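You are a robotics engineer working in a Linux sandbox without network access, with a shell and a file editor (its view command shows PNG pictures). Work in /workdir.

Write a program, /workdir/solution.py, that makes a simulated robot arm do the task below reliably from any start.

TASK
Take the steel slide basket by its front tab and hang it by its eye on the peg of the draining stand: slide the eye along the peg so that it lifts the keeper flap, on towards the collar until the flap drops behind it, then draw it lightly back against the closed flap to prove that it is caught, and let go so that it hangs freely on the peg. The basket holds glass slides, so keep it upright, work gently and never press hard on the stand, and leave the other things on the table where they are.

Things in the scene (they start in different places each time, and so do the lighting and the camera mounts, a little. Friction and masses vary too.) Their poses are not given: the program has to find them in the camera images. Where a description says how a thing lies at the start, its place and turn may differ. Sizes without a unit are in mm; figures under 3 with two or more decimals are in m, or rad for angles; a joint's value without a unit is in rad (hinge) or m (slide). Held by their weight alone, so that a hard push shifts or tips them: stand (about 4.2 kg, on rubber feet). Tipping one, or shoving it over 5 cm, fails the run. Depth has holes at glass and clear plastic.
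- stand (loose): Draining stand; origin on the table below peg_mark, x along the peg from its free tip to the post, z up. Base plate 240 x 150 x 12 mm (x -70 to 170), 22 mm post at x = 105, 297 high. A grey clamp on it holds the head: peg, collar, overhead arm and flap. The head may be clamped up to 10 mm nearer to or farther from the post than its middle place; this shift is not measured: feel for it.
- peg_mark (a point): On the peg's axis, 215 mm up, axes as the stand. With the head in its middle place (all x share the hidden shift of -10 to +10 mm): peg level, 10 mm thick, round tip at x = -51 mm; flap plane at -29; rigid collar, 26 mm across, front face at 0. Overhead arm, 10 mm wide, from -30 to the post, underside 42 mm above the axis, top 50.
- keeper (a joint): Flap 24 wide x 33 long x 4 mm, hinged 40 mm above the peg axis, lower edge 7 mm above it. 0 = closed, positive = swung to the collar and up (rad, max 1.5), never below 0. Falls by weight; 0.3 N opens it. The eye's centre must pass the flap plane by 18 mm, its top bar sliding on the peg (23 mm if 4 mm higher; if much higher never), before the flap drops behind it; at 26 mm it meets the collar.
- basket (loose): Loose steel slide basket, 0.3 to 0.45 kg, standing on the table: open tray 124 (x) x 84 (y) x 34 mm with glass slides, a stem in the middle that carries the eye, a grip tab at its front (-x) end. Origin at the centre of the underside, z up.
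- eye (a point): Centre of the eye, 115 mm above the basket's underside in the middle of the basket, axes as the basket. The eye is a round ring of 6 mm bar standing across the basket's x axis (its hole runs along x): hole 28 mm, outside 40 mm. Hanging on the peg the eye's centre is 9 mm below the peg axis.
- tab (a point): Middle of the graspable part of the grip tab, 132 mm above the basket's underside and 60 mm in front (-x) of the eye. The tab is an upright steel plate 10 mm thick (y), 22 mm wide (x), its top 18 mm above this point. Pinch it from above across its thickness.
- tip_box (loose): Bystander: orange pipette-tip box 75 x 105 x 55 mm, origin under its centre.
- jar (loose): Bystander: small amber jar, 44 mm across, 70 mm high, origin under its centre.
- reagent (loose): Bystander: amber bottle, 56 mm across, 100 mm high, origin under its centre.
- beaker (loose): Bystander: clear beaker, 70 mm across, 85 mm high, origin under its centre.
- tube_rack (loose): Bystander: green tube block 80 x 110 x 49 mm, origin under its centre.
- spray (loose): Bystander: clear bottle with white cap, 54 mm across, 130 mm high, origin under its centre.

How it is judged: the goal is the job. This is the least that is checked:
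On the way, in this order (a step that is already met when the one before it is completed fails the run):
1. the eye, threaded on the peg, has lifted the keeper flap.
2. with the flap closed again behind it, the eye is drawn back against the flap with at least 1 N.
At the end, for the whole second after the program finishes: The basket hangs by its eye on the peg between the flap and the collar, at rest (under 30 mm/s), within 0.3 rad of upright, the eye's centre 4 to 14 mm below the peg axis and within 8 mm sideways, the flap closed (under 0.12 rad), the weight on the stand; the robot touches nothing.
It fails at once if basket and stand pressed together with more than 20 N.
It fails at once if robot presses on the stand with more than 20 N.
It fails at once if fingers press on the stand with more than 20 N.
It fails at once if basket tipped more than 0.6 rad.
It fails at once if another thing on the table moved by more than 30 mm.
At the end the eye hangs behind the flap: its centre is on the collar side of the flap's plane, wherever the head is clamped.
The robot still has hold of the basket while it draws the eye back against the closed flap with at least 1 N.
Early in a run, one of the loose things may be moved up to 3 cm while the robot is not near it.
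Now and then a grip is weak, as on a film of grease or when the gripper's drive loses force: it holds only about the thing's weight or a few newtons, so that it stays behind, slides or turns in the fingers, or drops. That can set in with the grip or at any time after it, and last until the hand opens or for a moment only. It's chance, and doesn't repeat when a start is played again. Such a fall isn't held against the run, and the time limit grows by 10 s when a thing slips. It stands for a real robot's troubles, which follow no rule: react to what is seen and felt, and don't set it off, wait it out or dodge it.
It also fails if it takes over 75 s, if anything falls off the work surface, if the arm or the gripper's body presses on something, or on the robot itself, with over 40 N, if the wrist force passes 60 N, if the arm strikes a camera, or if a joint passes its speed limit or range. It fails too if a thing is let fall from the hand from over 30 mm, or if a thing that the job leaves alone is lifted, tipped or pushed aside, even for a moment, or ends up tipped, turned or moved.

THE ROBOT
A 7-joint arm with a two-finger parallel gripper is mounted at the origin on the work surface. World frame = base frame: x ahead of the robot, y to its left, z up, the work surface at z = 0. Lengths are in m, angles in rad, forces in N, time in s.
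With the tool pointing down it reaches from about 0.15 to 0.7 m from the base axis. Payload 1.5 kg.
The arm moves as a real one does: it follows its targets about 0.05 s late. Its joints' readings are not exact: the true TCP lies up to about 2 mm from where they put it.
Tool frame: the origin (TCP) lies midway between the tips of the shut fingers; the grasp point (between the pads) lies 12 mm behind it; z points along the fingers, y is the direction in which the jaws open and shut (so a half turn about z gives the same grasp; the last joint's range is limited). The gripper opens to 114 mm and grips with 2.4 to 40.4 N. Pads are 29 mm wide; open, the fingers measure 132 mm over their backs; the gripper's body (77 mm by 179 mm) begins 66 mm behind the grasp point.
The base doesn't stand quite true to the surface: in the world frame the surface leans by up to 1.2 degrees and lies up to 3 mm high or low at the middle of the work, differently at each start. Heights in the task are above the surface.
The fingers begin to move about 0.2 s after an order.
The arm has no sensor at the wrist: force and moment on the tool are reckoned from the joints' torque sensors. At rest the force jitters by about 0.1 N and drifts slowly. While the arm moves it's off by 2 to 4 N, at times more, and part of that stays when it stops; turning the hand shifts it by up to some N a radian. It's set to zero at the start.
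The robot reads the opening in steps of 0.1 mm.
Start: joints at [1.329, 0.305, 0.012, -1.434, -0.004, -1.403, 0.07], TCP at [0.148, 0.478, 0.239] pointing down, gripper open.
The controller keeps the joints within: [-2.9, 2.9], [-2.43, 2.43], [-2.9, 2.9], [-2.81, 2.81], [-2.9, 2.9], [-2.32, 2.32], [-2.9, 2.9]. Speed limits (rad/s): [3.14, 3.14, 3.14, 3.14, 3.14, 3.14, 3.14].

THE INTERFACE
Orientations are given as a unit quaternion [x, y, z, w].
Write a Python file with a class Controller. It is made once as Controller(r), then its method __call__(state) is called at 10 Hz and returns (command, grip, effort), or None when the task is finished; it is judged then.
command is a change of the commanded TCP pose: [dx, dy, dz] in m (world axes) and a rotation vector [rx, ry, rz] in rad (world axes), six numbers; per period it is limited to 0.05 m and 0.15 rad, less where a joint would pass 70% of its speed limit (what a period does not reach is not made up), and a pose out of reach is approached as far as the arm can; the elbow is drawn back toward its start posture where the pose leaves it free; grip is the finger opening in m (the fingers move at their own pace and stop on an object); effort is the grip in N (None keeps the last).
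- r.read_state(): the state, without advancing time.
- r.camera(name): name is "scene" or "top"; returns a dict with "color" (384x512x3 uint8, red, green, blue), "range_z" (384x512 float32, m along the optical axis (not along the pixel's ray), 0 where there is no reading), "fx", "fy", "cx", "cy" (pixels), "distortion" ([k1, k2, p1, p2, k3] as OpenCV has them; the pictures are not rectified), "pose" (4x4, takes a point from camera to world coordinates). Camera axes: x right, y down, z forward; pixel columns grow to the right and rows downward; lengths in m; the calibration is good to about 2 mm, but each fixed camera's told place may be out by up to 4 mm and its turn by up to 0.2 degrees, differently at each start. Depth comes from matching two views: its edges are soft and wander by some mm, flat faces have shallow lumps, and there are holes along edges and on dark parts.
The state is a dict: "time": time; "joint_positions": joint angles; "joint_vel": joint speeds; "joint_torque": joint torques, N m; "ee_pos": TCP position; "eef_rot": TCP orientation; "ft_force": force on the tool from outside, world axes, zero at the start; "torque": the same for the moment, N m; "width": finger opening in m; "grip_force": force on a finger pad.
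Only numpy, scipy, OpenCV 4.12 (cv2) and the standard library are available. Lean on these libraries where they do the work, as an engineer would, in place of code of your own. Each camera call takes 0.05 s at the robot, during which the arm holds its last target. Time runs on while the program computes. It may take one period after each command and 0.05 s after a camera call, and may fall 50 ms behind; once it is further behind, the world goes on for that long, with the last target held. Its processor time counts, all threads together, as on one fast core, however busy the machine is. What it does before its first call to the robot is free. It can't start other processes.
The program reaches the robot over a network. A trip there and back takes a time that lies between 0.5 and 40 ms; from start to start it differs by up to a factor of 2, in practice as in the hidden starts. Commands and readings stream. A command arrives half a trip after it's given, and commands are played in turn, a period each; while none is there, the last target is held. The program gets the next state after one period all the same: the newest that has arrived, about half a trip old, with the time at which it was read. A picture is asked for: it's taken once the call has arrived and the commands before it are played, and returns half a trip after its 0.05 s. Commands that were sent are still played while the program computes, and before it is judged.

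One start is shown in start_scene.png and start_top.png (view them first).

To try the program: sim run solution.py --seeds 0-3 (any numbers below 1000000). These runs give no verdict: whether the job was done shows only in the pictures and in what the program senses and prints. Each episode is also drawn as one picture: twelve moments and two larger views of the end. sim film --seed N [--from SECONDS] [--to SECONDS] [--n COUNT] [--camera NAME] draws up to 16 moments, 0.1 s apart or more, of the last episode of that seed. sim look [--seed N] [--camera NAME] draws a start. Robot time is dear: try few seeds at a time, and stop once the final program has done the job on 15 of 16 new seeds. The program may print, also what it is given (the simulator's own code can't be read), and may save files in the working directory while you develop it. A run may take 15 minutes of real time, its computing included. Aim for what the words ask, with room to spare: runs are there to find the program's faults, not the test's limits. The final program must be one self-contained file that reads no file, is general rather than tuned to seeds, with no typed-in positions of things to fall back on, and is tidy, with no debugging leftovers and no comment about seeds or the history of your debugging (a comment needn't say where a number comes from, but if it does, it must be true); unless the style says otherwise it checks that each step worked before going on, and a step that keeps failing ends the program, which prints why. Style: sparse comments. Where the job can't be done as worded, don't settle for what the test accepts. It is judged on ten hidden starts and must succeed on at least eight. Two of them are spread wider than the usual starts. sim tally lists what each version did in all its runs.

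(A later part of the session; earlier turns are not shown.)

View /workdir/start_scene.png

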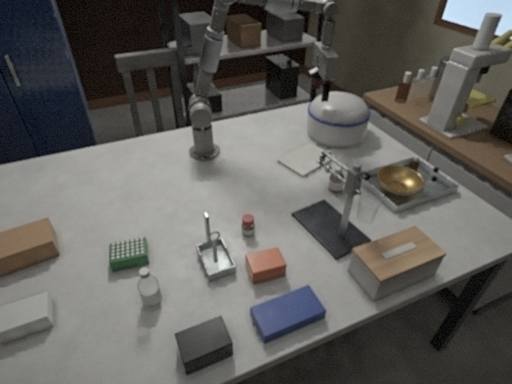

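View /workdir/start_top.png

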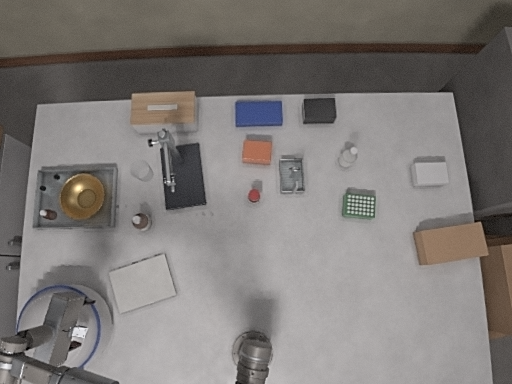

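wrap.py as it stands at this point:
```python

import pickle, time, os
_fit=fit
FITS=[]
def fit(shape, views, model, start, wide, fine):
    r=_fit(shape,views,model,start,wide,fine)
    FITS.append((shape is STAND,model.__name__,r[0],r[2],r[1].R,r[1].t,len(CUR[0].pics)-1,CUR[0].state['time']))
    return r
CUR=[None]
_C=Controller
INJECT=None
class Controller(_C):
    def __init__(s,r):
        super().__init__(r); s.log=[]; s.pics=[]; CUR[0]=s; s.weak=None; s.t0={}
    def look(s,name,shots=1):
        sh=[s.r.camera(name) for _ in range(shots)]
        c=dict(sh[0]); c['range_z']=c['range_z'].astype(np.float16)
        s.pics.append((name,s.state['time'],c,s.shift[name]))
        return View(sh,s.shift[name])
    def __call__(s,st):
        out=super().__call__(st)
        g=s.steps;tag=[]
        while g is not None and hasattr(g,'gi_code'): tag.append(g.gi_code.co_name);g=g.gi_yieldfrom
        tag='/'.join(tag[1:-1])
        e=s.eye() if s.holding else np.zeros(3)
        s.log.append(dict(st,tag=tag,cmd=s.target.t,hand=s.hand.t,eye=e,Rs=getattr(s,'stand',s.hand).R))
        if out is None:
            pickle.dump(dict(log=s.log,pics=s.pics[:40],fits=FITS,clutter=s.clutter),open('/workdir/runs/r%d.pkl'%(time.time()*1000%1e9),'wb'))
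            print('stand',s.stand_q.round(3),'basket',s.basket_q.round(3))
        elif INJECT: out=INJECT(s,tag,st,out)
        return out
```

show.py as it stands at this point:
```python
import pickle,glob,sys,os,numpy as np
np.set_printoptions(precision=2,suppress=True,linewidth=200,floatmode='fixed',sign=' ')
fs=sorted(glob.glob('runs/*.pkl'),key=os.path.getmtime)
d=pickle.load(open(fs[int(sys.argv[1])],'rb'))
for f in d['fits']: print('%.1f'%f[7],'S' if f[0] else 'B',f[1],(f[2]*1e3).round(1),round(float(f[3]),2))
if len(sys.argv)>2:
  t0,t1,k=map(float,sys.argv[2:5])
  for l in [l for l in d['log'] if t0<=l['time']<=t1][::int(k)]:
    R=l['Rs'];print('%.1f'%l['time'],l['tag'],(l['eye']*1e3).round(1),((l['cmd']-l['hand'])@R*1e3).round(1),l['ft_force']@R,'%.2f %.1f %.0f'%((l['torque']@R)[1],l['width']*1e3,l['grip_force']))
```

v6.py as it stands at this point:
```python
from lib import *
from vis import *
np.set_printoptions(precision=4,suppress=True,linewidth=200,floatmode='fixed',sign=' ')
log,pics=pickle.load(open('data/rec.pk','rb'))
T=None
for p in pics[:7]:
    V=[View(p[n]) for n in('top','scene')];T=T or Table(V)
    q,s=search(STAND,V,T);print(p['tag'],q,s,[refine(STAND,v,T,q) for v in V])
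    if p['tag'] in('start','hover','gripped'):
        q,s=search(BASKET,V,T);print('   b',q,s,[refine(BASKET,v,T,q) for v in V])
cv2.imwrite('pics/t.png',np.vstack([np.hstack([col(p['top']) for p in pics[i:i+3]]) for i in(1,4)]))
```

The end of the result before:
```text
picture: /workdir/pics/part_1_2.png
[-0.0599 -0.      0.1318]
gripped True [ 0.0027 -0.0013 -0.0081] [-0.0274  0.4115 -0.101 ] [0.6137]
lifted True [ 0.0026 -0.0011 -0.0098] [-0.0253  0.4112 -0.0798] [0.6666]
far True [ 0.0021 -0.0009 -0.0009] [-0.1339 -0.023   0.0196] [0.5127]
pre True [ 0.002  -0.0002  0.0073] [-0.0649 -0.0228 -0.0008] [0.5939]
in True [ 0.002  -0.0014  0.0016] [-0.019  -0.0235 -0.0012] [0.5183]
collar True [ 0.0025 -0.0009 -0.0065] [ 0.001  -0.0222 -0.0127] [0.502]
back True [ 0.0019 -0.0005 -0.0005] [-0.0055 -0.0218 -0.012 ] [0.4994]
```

```bash
cd /workdir; cat >> wrap.py <<'E'
_recover=_C.recover
STOP=True
def recover(s):
    if STOP: raise Failed('dev stop')
    yield from _recover(s)
Controller.recover=recover
E
python3 - <<'E'
s=open('/workdir/wrap.py').read()
s=s.replace("        if out is None:","        if st['time']>73.5: out=None\n        if out is None:")
s=s.replace("s.shift[name]))\n        return View","s.shift[name],s.hand.R,s.hand.t,getattr(s,'gripped_at',None),getattr(s,'stand_q',None)))\n        return View").replace("clutter=s.clutter","clutter=s.clutter,plane=s.table.plane")
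open('/workdir/wrap.py','w').write(s)
E
cat solution.py wrap.py > dev.py; sim run dev.py --seeds 1-3; for i in 0 1 2; do python3 show.py $i; echo; done
```

```text
seed 1: ran (22.23 s, 0.57 s of it while the program computed)
  peaks (forces smoothed over 0.04 s; joint_speed as a share of its limit): {'wrist_N': 6.39, 'joint_speed': 0.33}
  printed:
    Attempt 1: the eye stuck short of the collar.
    Stopped: dev stop.
    stand [0.559 0.125 0.176] basket [ 0.592 -0.263 -0.14 ]
seed 2: ran (36.77 s, 0.71 s of it while the program computed)
  peaks (forces smoothed over 0.04 s; joint_speed as a share of its limit): {'wrist_N': 10.43, 'joint_speed': 0.28}
  printed:
    The flap held 5.5 N, 21 mm from the collar.
    Done: the basket hangs on the peg behind the flap.
    stand [ 0.578 -0.122 -0.166] basket [ 0.619  0.287 -0.209]
seed 3: ran (34.03 s, 0.43 s of it while the program computed)
  peaks (forces smoothed over 0.04 s; joint_speed as a share of its limit): {'wrist_N': 8.29, 'joint_speed': 0.26}
  printed:
    The flap held 4.9 N, 21 mm from the collar.
    Done: the basket hangs on the peg behind the flap.
    stand [0.525 0.166 0.027] basket [ 0.607 -0.15  -0.274]
seed 1 drawn, picture: /workdir/pics/film_13_1.png
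seed 2 drawn, picture: /workdir/pics/film_13_2.png
seed 3 drawn, picture: /workdir/pics/film_13_3.png
3 run
0.0 S standing [ 555.80  126.70  171.20] 0.46
0.0 S standing [ 557.40  127.70  173.90] 0.62
0.0 S standing [ 562.90  119.70  176.50] 0.65
0.0 B standing [ 598.90 -244.10  -73.60] 0.62
0.0 B standing [ 597.90 -241.10 -143.70] 0.77
0.0 B standing [ 604.40 -249.50 -145.00] 0.68
5.7 S standing [ 558.80  124.70  178.10] 0.63
5.7 B standing [ 591.90 -262.60 -139.90] 0.66
9.1 B in_hand [ 3.70 -0.00 -4.90] 0.7
12.5 S standing [ 559.00  124.70  175.80] 0.67
12.5 B in_hand [  3.90  -0.60 -13.80] 0.69
14.2 B in_hand [  1.60   0.70 -42.70] 0.68
18.3 B in_hand [ 7.40 -1.20 25.00] 0.71

0.0 S standing [ 524.30  168.80   22.90] 0.62
0.0 S standing [ 522.20  167.00   31.10] 0.7
0.0 S standing [ 524.90  169.30   14.20] 0.64
0.0 B standing [ 627.80 -150.50 -287.80] 0.7
0.0 B standing [ 627.70 -151.50 -291.10] 0.74
0.0 B standing [ 627.20 -148.70 -269.70] 0.66
5.2 S standing [ 525.00  167.20   12.40] 0.65
5.2 B standing [ 607.20 -149.90 -274.10] 0.63
8.5 B in_hand [-2.80 -0.00 -9.30] 0.66
12.5 S standing [ 525.10  166.20   26.60] 0.64
12.5 B in_hand [ -2.40  -1.20 -10.30] 0.63
13.8 B in_hand [-2.70 -0.70  4.00] 0.55
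17.9 B in_hand [ -2.90  -0.20 -25.40] 0.71
32.0 B hanging [-26.00  11.90 -63.40  -0.30] 0.69
32.2 B hanging [-24.30  10.20 -60.10  15.90] 0.71
32.3 B hanging [-23.70   6.70 -57.10  17.70] 0.67
32.5 B hanging [-23.90  12.80 -52.60  13.50] 0.64
32.7 B hanging [-23.60  10.00 -53.60  16.80] 0.67

0.0 S standing [ 590.30 -148.20 -164.30] 0.61
0.0 S standing [ 591.70 -148.10 -167.50] 0.64
0.0 S standing [ 588.60 -149.10 -158.60] 0.63
0.0 B standing [ 620.00  285.00 -202.00] 0.71
0.0 B standing [ 622.60  285.10 -199.70] 0.76
0.0 B standing [ 616.30  287.00 -208.70] 0.7
4.6 S standing [ 578.90 -122.70 -165.90] 0.69
4.6 B standing [ 619.40  286.70 -208.60] 0.72
7.6 B in_hand [  2.60  -1.60 -10.70] 0.71
12.6 S standing [ 578.40 -122.50 -165.90] 0.7
12.6 B in_hand [  1.00  -1.40 -28.20] 0.6
14.5 B in_hand [  3.00  -0.80 -16.70] 0.41
18.5 B in_hand [  1.80   0.10 -26.00] 0.34
33.9 B hanging [-13.40  20.70 -50.20   1.00] 0.25
34.0 B hanging [-13.80  19.30 -56.80   3.30] 0.25
34.2 B hanging [-12.70  21.30 -51.80  -5.70] 0.25
34.4 B hanging [-12.80  19.10 -53.60  -5.70] 0.24
34.5 B hanging [-14.30  20.50 -85.80   2.60] 0.27
34.7 B hanging [-14.50  21.90 -64.00  17.40] 0.27
34.9 B hanging [-14.40  21.00 -70.40  -0.80] 0.26
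35.1 B hanging [-12.80  18.70 -56.80  -2.30] 0.24
35.2 B hanging [-14.30  17.70 -66.20  -4.40] 0.25
35.4 B hanging [-12.90  19.60 -52.50   4.10] 0.23
```

```bash
cd /workdir; cat > ov.py <<'E'
import pickle,glob,sys,os,numpy as np,cv2,solution as S
fs=sorted(glob.glob('runs/*.pkl'),key=os.path.getmtime)
def tile(c,shift,sh,R,t,label):
    c=dict(c,range_z=c['range_z'].astype(np.float32));v=S.View([c],shift);P=S.Pose(R[None],t[None])
    pts,_=sh.edges(P[0].local(v.pose.t));u,w,_=v.project(P,pts);u=u[0];w=w[0];h,k=38,4
    cu,cv=int((u.min()+u.max())/2),int((w.min()+w.max())/2)
    im=cv2.resize(cv2.getRectSubPix(np.ascontiguousarray(c['color'][...,::-1]),(2*h+1,2*h+1),(cu,cv)),None,fx=k,fy=k,interpolation=cv2.INTER_CUBIC)
    im=cv2.convertScaleAbs(im,alpha=1.4);raw=im.copy()
    for a,b in zip(u,w): cv2.circle(im,(int((a-cu+h+.5)*k),int((b-cv+h+.5)*k)),0,(0,0,255),-1)
    cv2.putText(raw,label,(3,15),0,.5,(0,0,255),1)
    return np.vstack([raw,im])
if __name__=='__main__':
  rows=[]
  for i in sys.argv[1:]:
    d=pickle.load(open(fs[int(i)],'rb'));F=[f for f in d['fits'] if f[1] in('in_hand','hanging') and f[6]<len(d['pics'])]
    F=[f for f in F if f[1]=='in_hand'][-4:]+[f for f in F if f[1]=='hanging'][-1:]
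    T=[tile(d['pics'][f[6]][2],d['pics'][f[6]][3],S.BASKET,f[4],f[5],'%.1f %s'%(f[7],(f[2]*1e3).round())) for f in F]
    rows.append(np.hstack((T+[T[0]*0]*5)[:5]))
  cv2.imwrite('pics/t.png',np.vstack(rows))
E
python3 ov.py 0 1 2;python3 show.py 0 14 30 2 | tr -s ' ' | tail -42;python3 show.py 2 18.5 33 1 | tr -s ' ' | grep -v ' [BS] '
```

View /workdir/pics/t.png

```text
0.0 B standing [ 604.40 -249.50 -145.00] 0.68
5.7 S standing [ 558.80 124.70 178.10] 0.63
5.7 B standing [ 591.90 -262.60 -139.90] 0.66
9.1 B in_hand [ 3.70 -0.00 -4.90] 0.7
12.5 S standing [ 559.00 124.70 175.80] 0.67
12.5 B in_hand [ 3.90 -0.60 -13.80] 0.69
14.2 B in_hand [ 1.60 0.70 -42.70] 0.68
18.3 B in_hand [ 7.40 -1.20 25.00] 0.71
14.0 thread/settle/follow [-78.80 0.20 0.10] [ 0.40 -0.10 -1.00] [-2.20 1.73 -4.33] 0.35 9.8 40
14.2 thread/follow [-78.10 -2.10 1.70] [ 0.30 0.90 -2.10] [-1.51 1.64 -3.11] 0.25 9.8 40
14.6 thread/feel [-75.80 -0.50 0.90] [-0.80 0.40 -2.60] [-1.97 1.78 -3.02] 0.25 9.8 40
14.8 thread/feel [-75.70 0.50 -2.10] [ 1.90 -0.40 0.10] [-2.40 0.83 -3.06] 0.22 9.8 40
15.0 thread/feel [-73.80 0.20 -3.20] [ 2.80 -0.20 1.10] [-2.94 0.93 -2.59] 0.21 9.8 40
15.2 thread/feel [-70.40 0.20 -2.40] [ 2.20 -0.30 0.40] [-3.53 0.43 -3.18] 0.28 9.8 40
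15.4 thread/feel [-67.50 0.30 -2.20] [ 2.10 -0.30 0.20] [-1.84 0.35 -3.10] 0.21 9.8 40
15.6 thread/feel [-64.60 0.30 -2.10] [ 2.00 -0.30 0.10] [-2.81 0.37 -4.02] 0.33 9.8 40
15.8 thread/feel [-61.80 0.30 -2.10] [ 2.00 -0.30 0.10] [-3.00 2.42 -3.49] 0.29 9.8 40
16.0 thread/feel [-59.00 0.30 -2.10] [ 2.00 -0.30 0.10] [-3.72 1.56 -3.37] 0.30 9.8 40
16.2 thread/feel [-56.20 0.30 -2.10] [ 2.00 -0.30 0.10] [-3.05 0.32 -3.28] 0.29 9.8 40
16.4 thread/feel [-53.40 0.30 -2.10] [ 2.00 -0.30 0.10] [-3.13 0.69 -3.21] 0.27 9.8 40
16.6 thread/feel [-50.60 0.30 -2.10] [ 2.00 -0.30 0.10] [-2.95 1.36 -3.29] 0.28 9.8 40
16.8 thread/feel [-47.80 0.30 -2.10] [ 2.00 -0.30 0.10] [-2.79 0.84 -3.02] 0.25 9.8 40
17.0 thread/feel [-45.00 0.30 -2.10] [ 2.00 -0.30 0.10] [-3.43 1.38 -3.17] 0.28 9.8 40
17.2 thread/feel [-42.30 0.30 -2.10] [ 2.10 -0.30 0.10] [-3.14 2.06 -2.12] 0.23 9.8 40
17.4 thread/feel [-39.50 0.30 -2.10] [ 2.10 -0.30 0.10] [-1.83 0.95 -4.41] 0.38 9.8 40
17.6 thread/feel [-36.60 0.30 -2.00] [ 2.00 -0.30 0.10] [-3.48 1.70 -2.99] 0.31 9.8 40
17.8 thread/feel [-33.80 0.30 -2.10] [ 2.00 -0.30 0.10] [-2.98 2.60 -3.28] 0.31 9.8 40
18.0 thread/wait [-31.00 0.40 -2.10] [ 0.60 -0.40 0.10] [-3.67 1.58 -3.54] 0.36 9.8 40
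18.2 thread/wait [-30.30 0.40 -2.10] [-0.10 -0.30 0.10] [-3.00 0.53 -2.82] 0.29 9.8 40
18.4 thread/feel [-31.50 6.10 -8.30] [-0.10 -0.30 -0.90] [-3.11 0.24 -2.65] 0.27 9.8 40
18.6 thread/feel [-30.70 6.00 -8.60] [-0.90 -0.30 -1.50] [-2.76 0.43 -3.37] 0.34 9.8 40
18.8 thread/feel [-29.90 6.10 -8.80] [-1.60 -0.40 -2.20] [-2.07 0.10 -3.26] 0.30 9.8 40
19.0 thread/feel [-30.70 6.10 -10.70] [-0.90 -0.40 -1.40] [-2.82 -0.28 -3.32] 0.30 9.8 40
19.2 thread/feel [-31.00 6.10 -11.90] [-0.60 -0.30 -1.30] [-2.69 0.17 -1.06] 0.20 9.8 40
19.4 thread/feel/wait [-30.90 6.10 -12.10] [-0.60 -0.30 -0.90] [-2.18 0.21 0.10] 0.19 9.8 40
19.6 thread/feel/wait [-30.90 6.10 -12.30] [-0.60 -0.30 -0.80] [-2.71 0.11 1.34] 0.14 9.8 40
19.8 latch/follow [-30.90 6.10 -12.50] [ 0.00 0.00 0.70] [-3.72 -0.14 2.54] 0.15 9.8 40
20.0 latch/wait [-31.00 6.10 -12.60] [ 0.10 -0.00 0.80] [-3.00 -0.18 3.04] -0.02 9.8 40
20.2 latch/feel [-31.00 6.10 -12.50] [ 1.50 -0.00 0.60] [-3.66 -0.22 2.45] 0.04 9.8 40
20.4 latch/feel [-30.90 6.10 -12.60] [ 2.70 -0.20 0.40] [-5.34 0.89 2.39] 0.57 9.8 40
20.6 latch/feel/wait [-29.80 5.60 -12.70] [ 1.60 0.10 0.50] [-6.20 -1.13 3.97] 0.56 9.8 40
20.8 latch/feel/wait [-28.80 5.20 -12.70] [ 0.60 0.60 0.70] [-6.53 -0.61 2.64] 0.58 9.8 40
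18.5 thread/feel [-29.60 -1.30 0.20] [-0.60 0.10 -1.10] [-2.07 -0.38 -3.63] 0.19 9.8 40
18.7 thread/feel [-29.60 -1.30 0.20] [-0.60 0.10 -1.50] [-1.58 -0.70 -3.63] 0.19 9.8 40
18.8 thread/feel [-29.10 -1.30 0.20] [-1.10 0.10 -2.00] [-1.87 0.18 -3.88] 0.18 9.8 40
18.9 thread/feel [-28.50 -1.30 0.30] [-1.60 0.10 -2.50] [-1.59 0.01 -4.25] 0.23 9.8 40
19.0 thread/feel [-28.00 -1.30 0.20] [-2.10 0.10 -2.80] [-2.00 0.31 -3.72] 0.15 9.8 40
19.1 thread/feel [-28.50 -1.30 -0.70] [-1.60 0.10 -2.50] [-1.82 -0.79 -4.66] 0.20 9.8 40
19.2 thread/feel [-29.00 -1.30 -1.70] [-1.20 0.10 -2.10] [-1.49 -0.26 -5.18] 0.19 9.8 40
19.3 thread/feel [-29.30 -1.30 -2.40] [-0.90 0.10 -1.90] [-0.79 -0.65 -3.64] 0.23 9.8 40
19.4 thread/feel [-29.50 -1.30 -3.00] [-0.70 0.10 -1.80] [ 0.07 -1.01 -4.32] 0.25 9.8 40
19.5 thread/feel [-29.50 -1.30 -3.50] [-0.60 0.10 -1.80] [ 0.08 -0.59 -4.97] 0.23 9.8 40
19.6 thread/feel [-29.60 -1.30 -3.90] [-0.60 0.10 -1.80] [-1.87 -1.05 -4.21] 0.18 9.8 40
19.7 thread/feel [-29.60 -1.30 -4.40] [-0.60 0.10 -1.90] [-1.57 -1.44 -4.12] 0.20 9.8 40
19.8 thread/feel [-29.70 -1.30 -5.20] [-0.50 0.10 -1.60] [-0.27 -1.34 -3.75] 0.24 9.8 40
19.9 thread/feel [-29.70 -1.30 -5.70] [-0.50 0.10 -1.60] [-1.03 -1.39 -3.87] 0.21 9.8 40
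20.0 thread/feel [-29.60 -1.40 -5.90] [-0.60 0.20 -1.90] [-1.24 -0.58 -3.47] 0.23 9.8 40
20.1 thread/feel [-29.60 -1.30 -6.10] [-0.60 0.40 -2.20] [-2.51 -1.89 -2.29] 0.22 9.8 40
20.2 thread/feel/wait [-29.60 -1.40 -6.30] [-0.60 0.50 -2.00] [-3.69 -1.55 -0.45] 0.22 9.8 40
20.3 thread/feel/wait [-29.50 -1.40 -6.40] [-0.70 0.40 -1.80] [-3.82 -1.43 0.65] 0.27 9.8 40
20.4 thread/feel/wait [-29.50 -1.40 -6.50] [-0.70 0.30 -1.80] [-3.92 -1.29 1.15] 0.30 9.8 40
20.5 thread/feel/wait [-29.50 -1.40 -6.60] [-0.70 0.30 -1.70] [-3.70 -1.28 2.15] 0.31 9.8 40
20.6 latch/follow [-29.50 -1.40 -6.60] [-0.30 0.20 -0.40] [-3.85 -1.46 2.43] 0.30 9.8 40
20.7 latch/follow [-29.50 -1.40 -6.60] [ 0.10 0.10 0.80] [-3.82 -1.35 2.65] 0.29 9.8 40
20.8 latch/wait [-29.60 -1.40 -6.70] [ 0.10 0.10 0.80] [-2.65 -1.43 2.38] 0.06 9.8 40
20.9 latch/wait [-29.60 -1.40 -6.60] [ 0.10 0.00 0.60] [-2.44 -1.70 1.83] 0.05 9.8 40
21.0 latch/feel [-29.60 -1.40 -6.50] [ 0.90 0.00 0.50] [-2.46 -1.23 1.37] 0.08 9.8 40
21.1 latch/feel [-29.60 -1.40 -6.50] [ 1.50 0.00 0.40] [-2.84 -0.38 0.94] 0.21 9.8 40
21.2 latch/feel [-29.60 -1.40 -6.50] [ 2.10 0.00 0.30] [-4.80 -0.69 1.72] 0.43 9.8 40
21.3 latch/feel/wait [-29.40 -1.40 -6.50] [ 2.00 0.00 0.20] [-6.17 -0.41 1.72] 0.69 9.8 40
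21.4 latch/feel/wait [-28.20 -1.00 -6.50] [ 0.80 -0.30 0.30] [-3.24 -0.80 -0.01] 0.51 9.8 40
21.5 latch/feel/wait [-27.90 -0.90 -6.40] [ 0.50 -0.40 0.30] [-3.64 -0.73 -0.03] 0.55 9.8 40
21.6 latch/feel/wait [-27.60 -0.90 -6.40] [ 0.20 -0.40 0.30] [-3.57 -0.71 -0.84] 0.53 9.8 40
21.7 latch/feel [-27.00 -0.90 -6.20] [ 0.30 -0.50 0.30] [-2.51 -0.87 -0.76] 0.43 9.8 40
21.8 latch/feel [-26.60 -0.90 -6.10] [ 0.60 -0.40 0.20] [-2.22 -1.06 -1.63] 0.48 9.8 40
21.9 latch/feel [-25.10 -1.10 -5.90] [-0.10 -0.20 0.10] [-1.08 -2.87 -3.64] 0.27 9.8 40
22.0 latch/feel [-24.70 -1.30 -5.90] [ 0.10 -0.10 -0.00] [-1.14 -2.43 -3.63] 0.32 9.8 40
22.1 latch/feel [-24.10 -1.50 -5.70] [ 0.20 0.10 -0.10] [-0.32 -2.14 -4.49] 0.29 9.8 40
22.2 latch/feel [-23.50 -1.80 -5.60] [ 0.30 0.30 -0.30] [-1.69 -0.20 -3.42] 0.24 9.8 40
22.3 latch/feel [-22.80 -1.90 -5.50] [ 0.40 0.50 -0.40] [-0.83 -0.35 -3.13] 0.27 9.8 40
22.4 latch/feel [-22.20 -2.00 -5.40] [ 0.40 0.50 -0.50] [-0.39 -1.40 -3.92] 0.24 9.8 40
22.5 latch/feel [-21.50 -2.00 -5.40] [ 0.50 0.60 -0.50] [-1.68 -3.19 -4.38] 0.18 9.8 40
22.6 latch/feel [-20.90 -2.00 -5.30] [ 0.50 0.50 -0.60] [-1.53 -3.69 -5.34] 0.18 9.8 40
22.7 latch/feel [-20.20 -1.90 -5.30] [ 0.50 0.30 -0.60] [-1.58 -2.08 -4.51] 0.20 9.8 40
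22.8 latch/feel [-19.50 -1.80 -5.30] [ 0.50 0.30 -0.60] [-1.78 -1.75 -3.83] 0.16 9.8 40
22.9 latch/feel [-18.80 -1.80 -5.30] [ 0.50 0.20 -0.60] [-1.15 -1.51 -4.12] 0.22 9.8 40
23.0 latch/feel [-18.10 -1.70 -5.30] [ 0.50 0.20 -0.60] [-1.49 -1.20 -3.77] 0.20 9.8 40
23.1 latch/feel [-17.40 -1.60 -5.30] [ 0.50 0.10 -0.60] [-1.66 -1.40 -2.95] 0.21 9.8 40
23.2 latch/feel [-16.70 -1.60 -5.30] [ 0.60 0.10 -0.60] [-1.82 -1.44 -3.40] 0.19 9.8 40
23.3 latch/feel [-16.00 -1.50 -5.30] [ 0.50 0.10 -0.60] [-2.20 -0.92 -3.21] 0.18 9.8 40
23.4 latch/feel [-15.30 -1.50 -5.30] [ 0.50 0.10 -0.60] [-2.23 -0.83 -3.53] 0.18 9.8 40
23.5 latch/feel [-14.60 -1.50 -5.30] [ 0.60 0.10 -0.60] [-1.90 -2.69 -3.29] 0.20 9.8 40
23.6 latch/feel [-13.90 -1.50 -5.30] [ 0.60 0.10 -0.60] [-2.23 -1.67 -3.45] 0.18 9.8 40
23.7 latch/feel [-13.20 -1.50 -5.30] [ 0.60 0.10 -0.60] [-1.83 -1.56 -3.94] 0.17 9.8 40
23.8 latch/feel [-12.50 -1.50 -5.30] [ 0.50 0.10 -0.60] [-2.83 -2.15 -3.50] 0.16 9.8 40
23.9 latch/feel [-11.80 -1.50 -5.30] [ 0.50 0.10 -0.60] [-1.27 -1.88 -1.93] 0.22 9.8 40
24.0 latch/feel [-11.10 -1.50 -5.30] [ 0.50 0.10 -0.60] [-1.34 -0.56 -3.52] 0.21 9.8 40
24.1 latch/feel [-10.40 -1.50 -5.30] [ 0.50 0.10 -0.60] [-1.19 -0.66 -2.77] 0.22 9.8 40
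24.2 latch/feel [-9.70 -1.50 -5.30] [ 0.50 0.10 -0.60] [-0.36 -0.49 -3.68] 0.23 9.8 40
24.3 latch/feel [-8.90 -1.50 -5.20] [ 0.50 0.10 -0.70] [-0.53 -1.75 -4.00] 0.21 9.8 40
24.4 latch/feel [-8.10 -1.50 -5.10] [ 0.40 0.10 -0.80] [-0.51 -2.02 -3.92] 0.18 9.8 40
24.5 latch/feel [-7.50 -1.50 -5.20] [ 0.50 0.10 -0.70] [-0.94 -1.60 -4.42] 0.18 9.8 40
24.6 latch/feel [-6.90 -1.50 -5.20] [ 0.50 0.10 -0.70] [-0.70 -1.86 -3.51] 0.19 9.8 40
24.7 latch/feel [-6.20 -1.50 -5.20] [ 0.50 0.10 -0.70] [-0.18 -2.28 -3.79] 0.20 9.8 40
24.8 latch/feel [-5.50 -1.50 -5.20] [ 0.50 0.10 -0.70] [-1.80 -2.22 -3.73] 0.14 9.8 40
24.9 latch/feel [-4.80 -1.50 -5.20] [ 0.50 0.10 -0.70] [-0.84 -2.33 -2.93] 0.20 9.8 40
25.0 latch/feel [-4.10 -1.50 -5.20] [ 0.60 0.10 -0.70] [-0.55 -2.28 -3.63] 0.19 9.8 40
25.1 latch/feel [-3.70 -1.30 -5.30] [ 0.80 -0.00 -0.60] [-1.50 -1.13 -4.51] 0.27 9.8 40
25.2 latch/feel [-3.40 -1.00 -5.40] [ 1.20 -0.10 -0.60] [-1.59 -1.09 -5.13] 0.40 9.8 40
25.3 latch/feel [-3.00 -0.90 -5.60] [ 1.50 -0.30 -0.50] [-2.96 -0.62 -5.39] 0.53 9.8 41
25.4 latch/feel [-2.80 -0.90 -5.70] [ 1.90 -0.40 -0.40] [-4.48 -1.10 -4.26] 0.71 9.8 41
25.5 latch/feel/wait [-2.50 -0.80 -5.80] [ 1.70 -0.50 -0.40] [-6.61 -0.44 -2.73] 0.91 9.8 41
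25.6 latch/feel/wait [-1.60 -0.10 -5.90] [ 0.80 -1.10 -0.30] [-3.75 0.18 -3.76] 0.84 9.8 41
25.7 latch/feel/wait [-1.50 -0.10 -6.00] [ 0.60 -1.30 -0.20] [-5.60 -0.03 -3.61] 0.88 9.8 40
25.8 latch/feel/wait [-1.40 -0.10 -6.00] [ 0.60 -1.30 -0.20] [-5.74 0.52 -3.43] 0.99 9.8 40
25.9 latch/follow [-1.40 -0.10 -6.00] [ 0.30 -1.30 -0.20] [-5.85 0.58 -3.42] 1.03 9.8 40
26.0 latch/follow [-1.40 -0.10 -6.00] [-0.60 -1.30 -0.20] [-5.60 0.78 -3.21] 1.05 9.8 40
26.1 latch/follow [-1.40 -0.10 -6.00] [-2.10 -1.20 -0.20] [-5.76 0.66 -3.16] 1.11 9.8 40
26.2 latch/follow [-1.40 -0.10 -6.00] [-3.70 -1.20 -0.20] [-6.27 0.55 -2.51] 1.20 9.8 40
26.3 latch/follow [-1.40 -0.10 -6.00] [-5.30 -1.20 -0.00] [-5.87 0.38 -2.93] 1.00 9.8 40
26.4 latch/follow [-1.40 -0.10 -5.90] [-6.70 -1.20 0.10] [-4.32 -0.16 -3.71] 0.62 9.8 40
26.5 latch/follow [-1.50 0.10 -5.60] [-7.40 -1.20 0.10] [-0.33 -0.05 -5.34] -0.01 9.8 40
26.6 latch/follow [-3.60 -1.00 -5.30] [-5.70 -0.20 -0.10] [-0.66 -1.36 -4.77] 0.00 9.8 40
26.7 latch/feel [-7.20 -3.60 -5.10] [-2.60 2.10 -0.70] [-1.14 -2.00 -3.31] 0.26 9.8 40
26.8 latch/feel [-8.10 -3.50 -5.00] [-2.30 1.80 -0.80] [-1.28 -1.38 -3.12] 0.15 9.8 40
26.9 latch/feel [-8.90 -3.20 -5.00] [-1.90 1.60 -0.80] [-0.63 -2.55 -2.98] 0.16 9.8 40
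27.0 latch/feel [-9.90 -2.80 -5.20] [-1.50 1.30 -0.70] [-0.84 -1.28 -4.16] 0.18 9.8 40
27.1 latch/feel [-10.60 -2.70 -5.20] [-1.30 1.10 -0.70] [-1.18 -1.84 -4.63] 0.17 9.8 40
27.2 latch/feel [-11.30 -2.70 -5.20] [-1.10 1.10 -0.70] [-0.82 -1.51 -4.55] 0.15 9.8 40
27.3 latch/feel [-11.90 -2.40 -5.20] [-1.00 0.90 -0.70] [-0.92 -2.30 -4.06] 0.20 9.8 40
27.4 latch/feel [-12.20 -2.00 -5.20] [-1.20 0.50 -0.70] [-1.43 -1.51 -4.63] 0.14 9.8 40
27.5 latch/feel [-12.70 -1.80 -5.20] [-1.20 0.30 -0.70] [-0.51 -3.29 -4.04] 0.18 9.8 40
27.6 latch/feel [-13.20 -1.60 -5.20] [-1.20 0.20 -0.70] [-0.37 -2.44 -4.17] 0.21 9.8 40
27.7 latch/feel [-13.60 -1.50 -5.20] [-1.20 0.10 -0.70] [ 0.15 -1.16 -3.71] 0.23 9.8 40
27.8 latch/feel [-14.10 -1.50 -5.20] [-1.30 0.10 -0.70] [ 0.08 -1.23 -3.54] 0.22 9.8 40
27.9 latch/feel [-14.60 -1.50 -5.20] [-1.30 0.10 -0.70] [-0.67 -1.97 -3.40] 0.17 9.8 40
28.0 latch/feel [-15.10 -1.50 -5.20] [-1.30 0.10 -0.70] [-0.05 -1.03 -4.01] 0.22 9.8 40
28.1 latch/feel [-15.60 -1.50 -5.20] [-1.30 0.10 -0.70] [ 0.33 -0.19 -4.71] 0.23 9.8 40
28.2 latch/feel [-16.10 -1.50 -5.20] [-1.30 0.10 -0.70] [ 0.22 -0.79 -3.89] 0.22 9.8 40
28.3 latch/feel [-16.60 -1.50 -5.20] [-1.30 0.10 -0.70] [-0.33 -1.70 -4.04] 0.21 9.8 40
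28.4 latch/feel [-17.10 -1.50 -5.20] [-1.30 0.10 -0.70] [-0.05 -1.38 -3.89] 0.20 9.8 40
28.5 latch/feel [-17.60 -1.50 -5.20] [-1.30 0.10 -0.70] [ 0.76 -1.22 -4.40] 0.24 9.8 40
28.6 latch/feel [-18.10 -1.50 -5.20] [-1.30 0.10 -0.70] [ 0.87 -1.84 -4.36] 0.24 9.8 40
28.7 latch/feel [-18.60 -1.50 -5.20] [-1.30 0.10 -0.70] [ 1.52 -2.23 -3.77] 0.28 9.8 40
28.8 latch/feel [-19.10 -1.50 -5.20] [-1.30 0.10 -0.70] [ 1.05 -2.08 -3.20] 0.24 9.8 40
28.9 latch/feel [-19.60 -1.50 -5.20] [-1.30 0.10 -0.70] [ 1.45 -1.21 -3.22] 0.27 9.8 40
29.0 latch/feel [-20.10 -1.50 -5.20] [-1.30 0.10 -0.70] [ 0.45 -0.95 -3.82] 0.24 9.8 40
29.1 latch/feel [-20.60 -1.50 -5.20] [-1.30 0.10 -0.70] [ 0.44 -1.85 -4.29] 0.22 9.8 40
29.2 latch/feel [-21.10 -1.50 -5.20] [-1.30 0.10 -0.70] [ 0.52 -2.50 -3.70] 0.24 9.8 40
29.3 latch/feel [-21.60 -1.50 -5.20] [-1.30 0.10 -0.70] [-1.03 -2.52 -4.39] 0.17 9.8 40
29.4 latch/feel [-22.10 -1.50 -5.20] [-1.30 0.10 -0.70] [-1.04 -1.76 -4.34] 0.17 9.8 40
29.5 latch/feel [-22.60 -1.50 -5.20] [-1.30 0.10 -0.70] [-1.09 -2.21 -3.21] 0.16 9.8 40
29.6 latch/feel [-22.60 -1.50 -5.10] [-1.70 0.10 -0.70] [-0.31 -1.82 -3.92] 0.04 9.8 40
29.7 latch/feel [-22.60 -1.50 -5.10] [-2.20 0.00 -0.60] [ 0.09 -2.08 -4.27] 0.03 9.8 40
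29.8 latch/feel [-22.60 -1.50 -5.10] [-2.70 0.10 -0.50] [-0.28 -2.24 -4.32] 0.01 9.8 40
29.9 latch/feel [-22.60 -1.50 -4.90] [-3.20 0.10 -0.60] [ 0.16 -2.46 -5.11] -0.12 9.8 40
30.0 latch/feel [-22.70 -1.50 -4.90] [-3.60 -0.00 -0.60] [ 2.15 -3.06 -5.47] -0.40 9.8 40
30.1 latch/feel/wait [-22.80 -1.50 -4.80] [-3.50 0.00 -0.60] [ 4.27 -2.86 -6.66] -0.68 9.8 40
30.2 latch/feel/wait [-22.80 -1.50 -4.80] [-3.40 0.00 -0.60] [ 5.38 -2.45 -7.09] -0.81 9.8 40
30.3 latch/feel/wait [-22.80 -1.50 -4.80] [-3.40 0.00 -0.60] [ 5.33 -2.61 -6.97] -0.79 9.8 40
30.4 latch/feel/wait [-22.80 -1.50 -4.80] [-3.40 0.00 -0.60] [ 5.30 -2.58 -6.87] -0.78 9.8 40
30.5 latch/follow [-22.80 -1.50 -4.80] [-3.20 0.00 -0.60] [ 5.25 -2.66 -6.86] -0.81 9.8 40
30.6 latch/follow [-22.80 -1.50 -4.80] [-2.50 0.00 -0.70] [ 5.34 -2.62 -6.91] -0.79 9.8 40
30.7 latch/follow [-22.80 -1.50 -4.80] [-1.30 0.00 -0.80] [ 5.26 -2.64 -6.91] -0.80 9.8 40
30.8 latch/follow [-22.80 -1.50 -4.80] [ 0.10 0.00 -1.00] [ 5.56 -2.59 -6.99] -0.85 9.8 40
30.9 latch/follow [-22.90 -1.40 -4.70] [ 1.90 -0.10 -1.30] [ 5.49 -2.89 -8.14] -0.77 9.8 40
31.0 latch/follow [-22.80 -1.40 -4.80] [ 3.60 -0.10 -1.60] [ 3.81 -3.17 -6.73] -0.48 9.8 40
31.1 latch/follow [-22.70 -1.40 -4.90] [ 5.30 -0.00 -2.00] [ 1.49 -1.70 -4.60] -0.05 9.8 40
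31.2 latch/follow [-22.70 -1.50 -5.20] [ 6.90 0.00 -2.30] [-1.50 -1.92 -4.18] 0.26 9.8 40
31.3 latch/follow [-19.60 -1.10 -5.80] [ 5.40 -0.10 -1.80] [-1.63 -1.03 -2.62] 0.18 9.8 40
31.4 latch/follow [-16.70 -0.60 -6.00] [ 3.50 -0.30 -1.50] [-1.47 -0.58 -3.47] 0.22 9.8 40
31.5 latch/follow [-14.90 -0.60 -6.20] [ 2.50 -0.40 -1.40] [-2.05 -0.40 -2.29] 0.36 9.8 40
31.6 latch/follow [-13.10 -0.60 -6.20] [ 1.00 -0.50 -1.30] [-2.84 -0.49 -2.38] 0.33 9.8 40
31.7 latch/wait [-12.70 -0.70 -6.30] [ 0.60 -0.50 -1.20] [-4.24 0.13 -0.25] 0.45 9.8 40
31.8 latch/wait [-12.20 -0.70 -6.40] [ 0.10 -0.50 -1.10] [-3.87 0.72 -0.42] 0.48 9.8 40
31.9 latch/wait [-12.00 -0.80 -6.40] [-0.10 -0.50 -1.10] [-4.13 1.38 -0.66] 0.47 9.8 40
32.0 leave/let_go/wait [ 0.00 0.00 0.00] [-0.20 -0.40 -1.00] [-4.81 1.35 -0.31] 0.50 9.8 40
32.1 leave/let_go/wait [ 0.00 0.00 0.00] [-0.20 -0.40 -1.00] [-5.30 1.47 -0.24] 0.54 9.8 40
32.2 leave/let_go/wait [ 0.00 0.00 0.00] [-0.40 -0.40 -0.90] [-5.02 1.62 0.05] 0.54 9.8 40
32.3 leave/let_go/wait [ 0.00 0.00 0.00] [-5.90 2.00 -1.70] [ 1.24 -0.67 0.39] -0.19 16.0 0
32.4 leave/let_go/wait [ 0.00 0.00 0.00] [-3.20 2.30 -1.60] [-1.33 -1.87 0.14] 0.00 26.6 0
32.5 leave/let_go/wait [ 0.00 0.00 0.00] [-4.50 1.40 -1.60] [-2.67 -1.56 0.31] -0.19 37.8 0
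32.6 leave/let_go/wait [ 0.00 0.00 0.00] [-2.30 1.60 -1.60] [-1.19 -2.27 0.11] -0.08 49.2 0
32.7 leave/let_go/wait [ 0.00 0.00 0.00] [-1.70 1.30 -1.60] [-0.82 -1.52 0.56] -0.03 54.3 0
32.8 leave/follow [ 0.00 0.00 0.00] [-2.70 1.00 -0.30] [-0.69 -1.33 0.24] -0.03 54.9 0
32.9 leave/follow [ 0.00 0.00 0.00] [-4.30 1.00 3.20] [-0.30 -0.67 0.39] 0.00 55.0 0
33.0 leave/follow [ 0.00 0.00 0.00] [-6.60 0.90 8.60] [-1.28 -1.77 -0.11] -0.07 55.0 0
```

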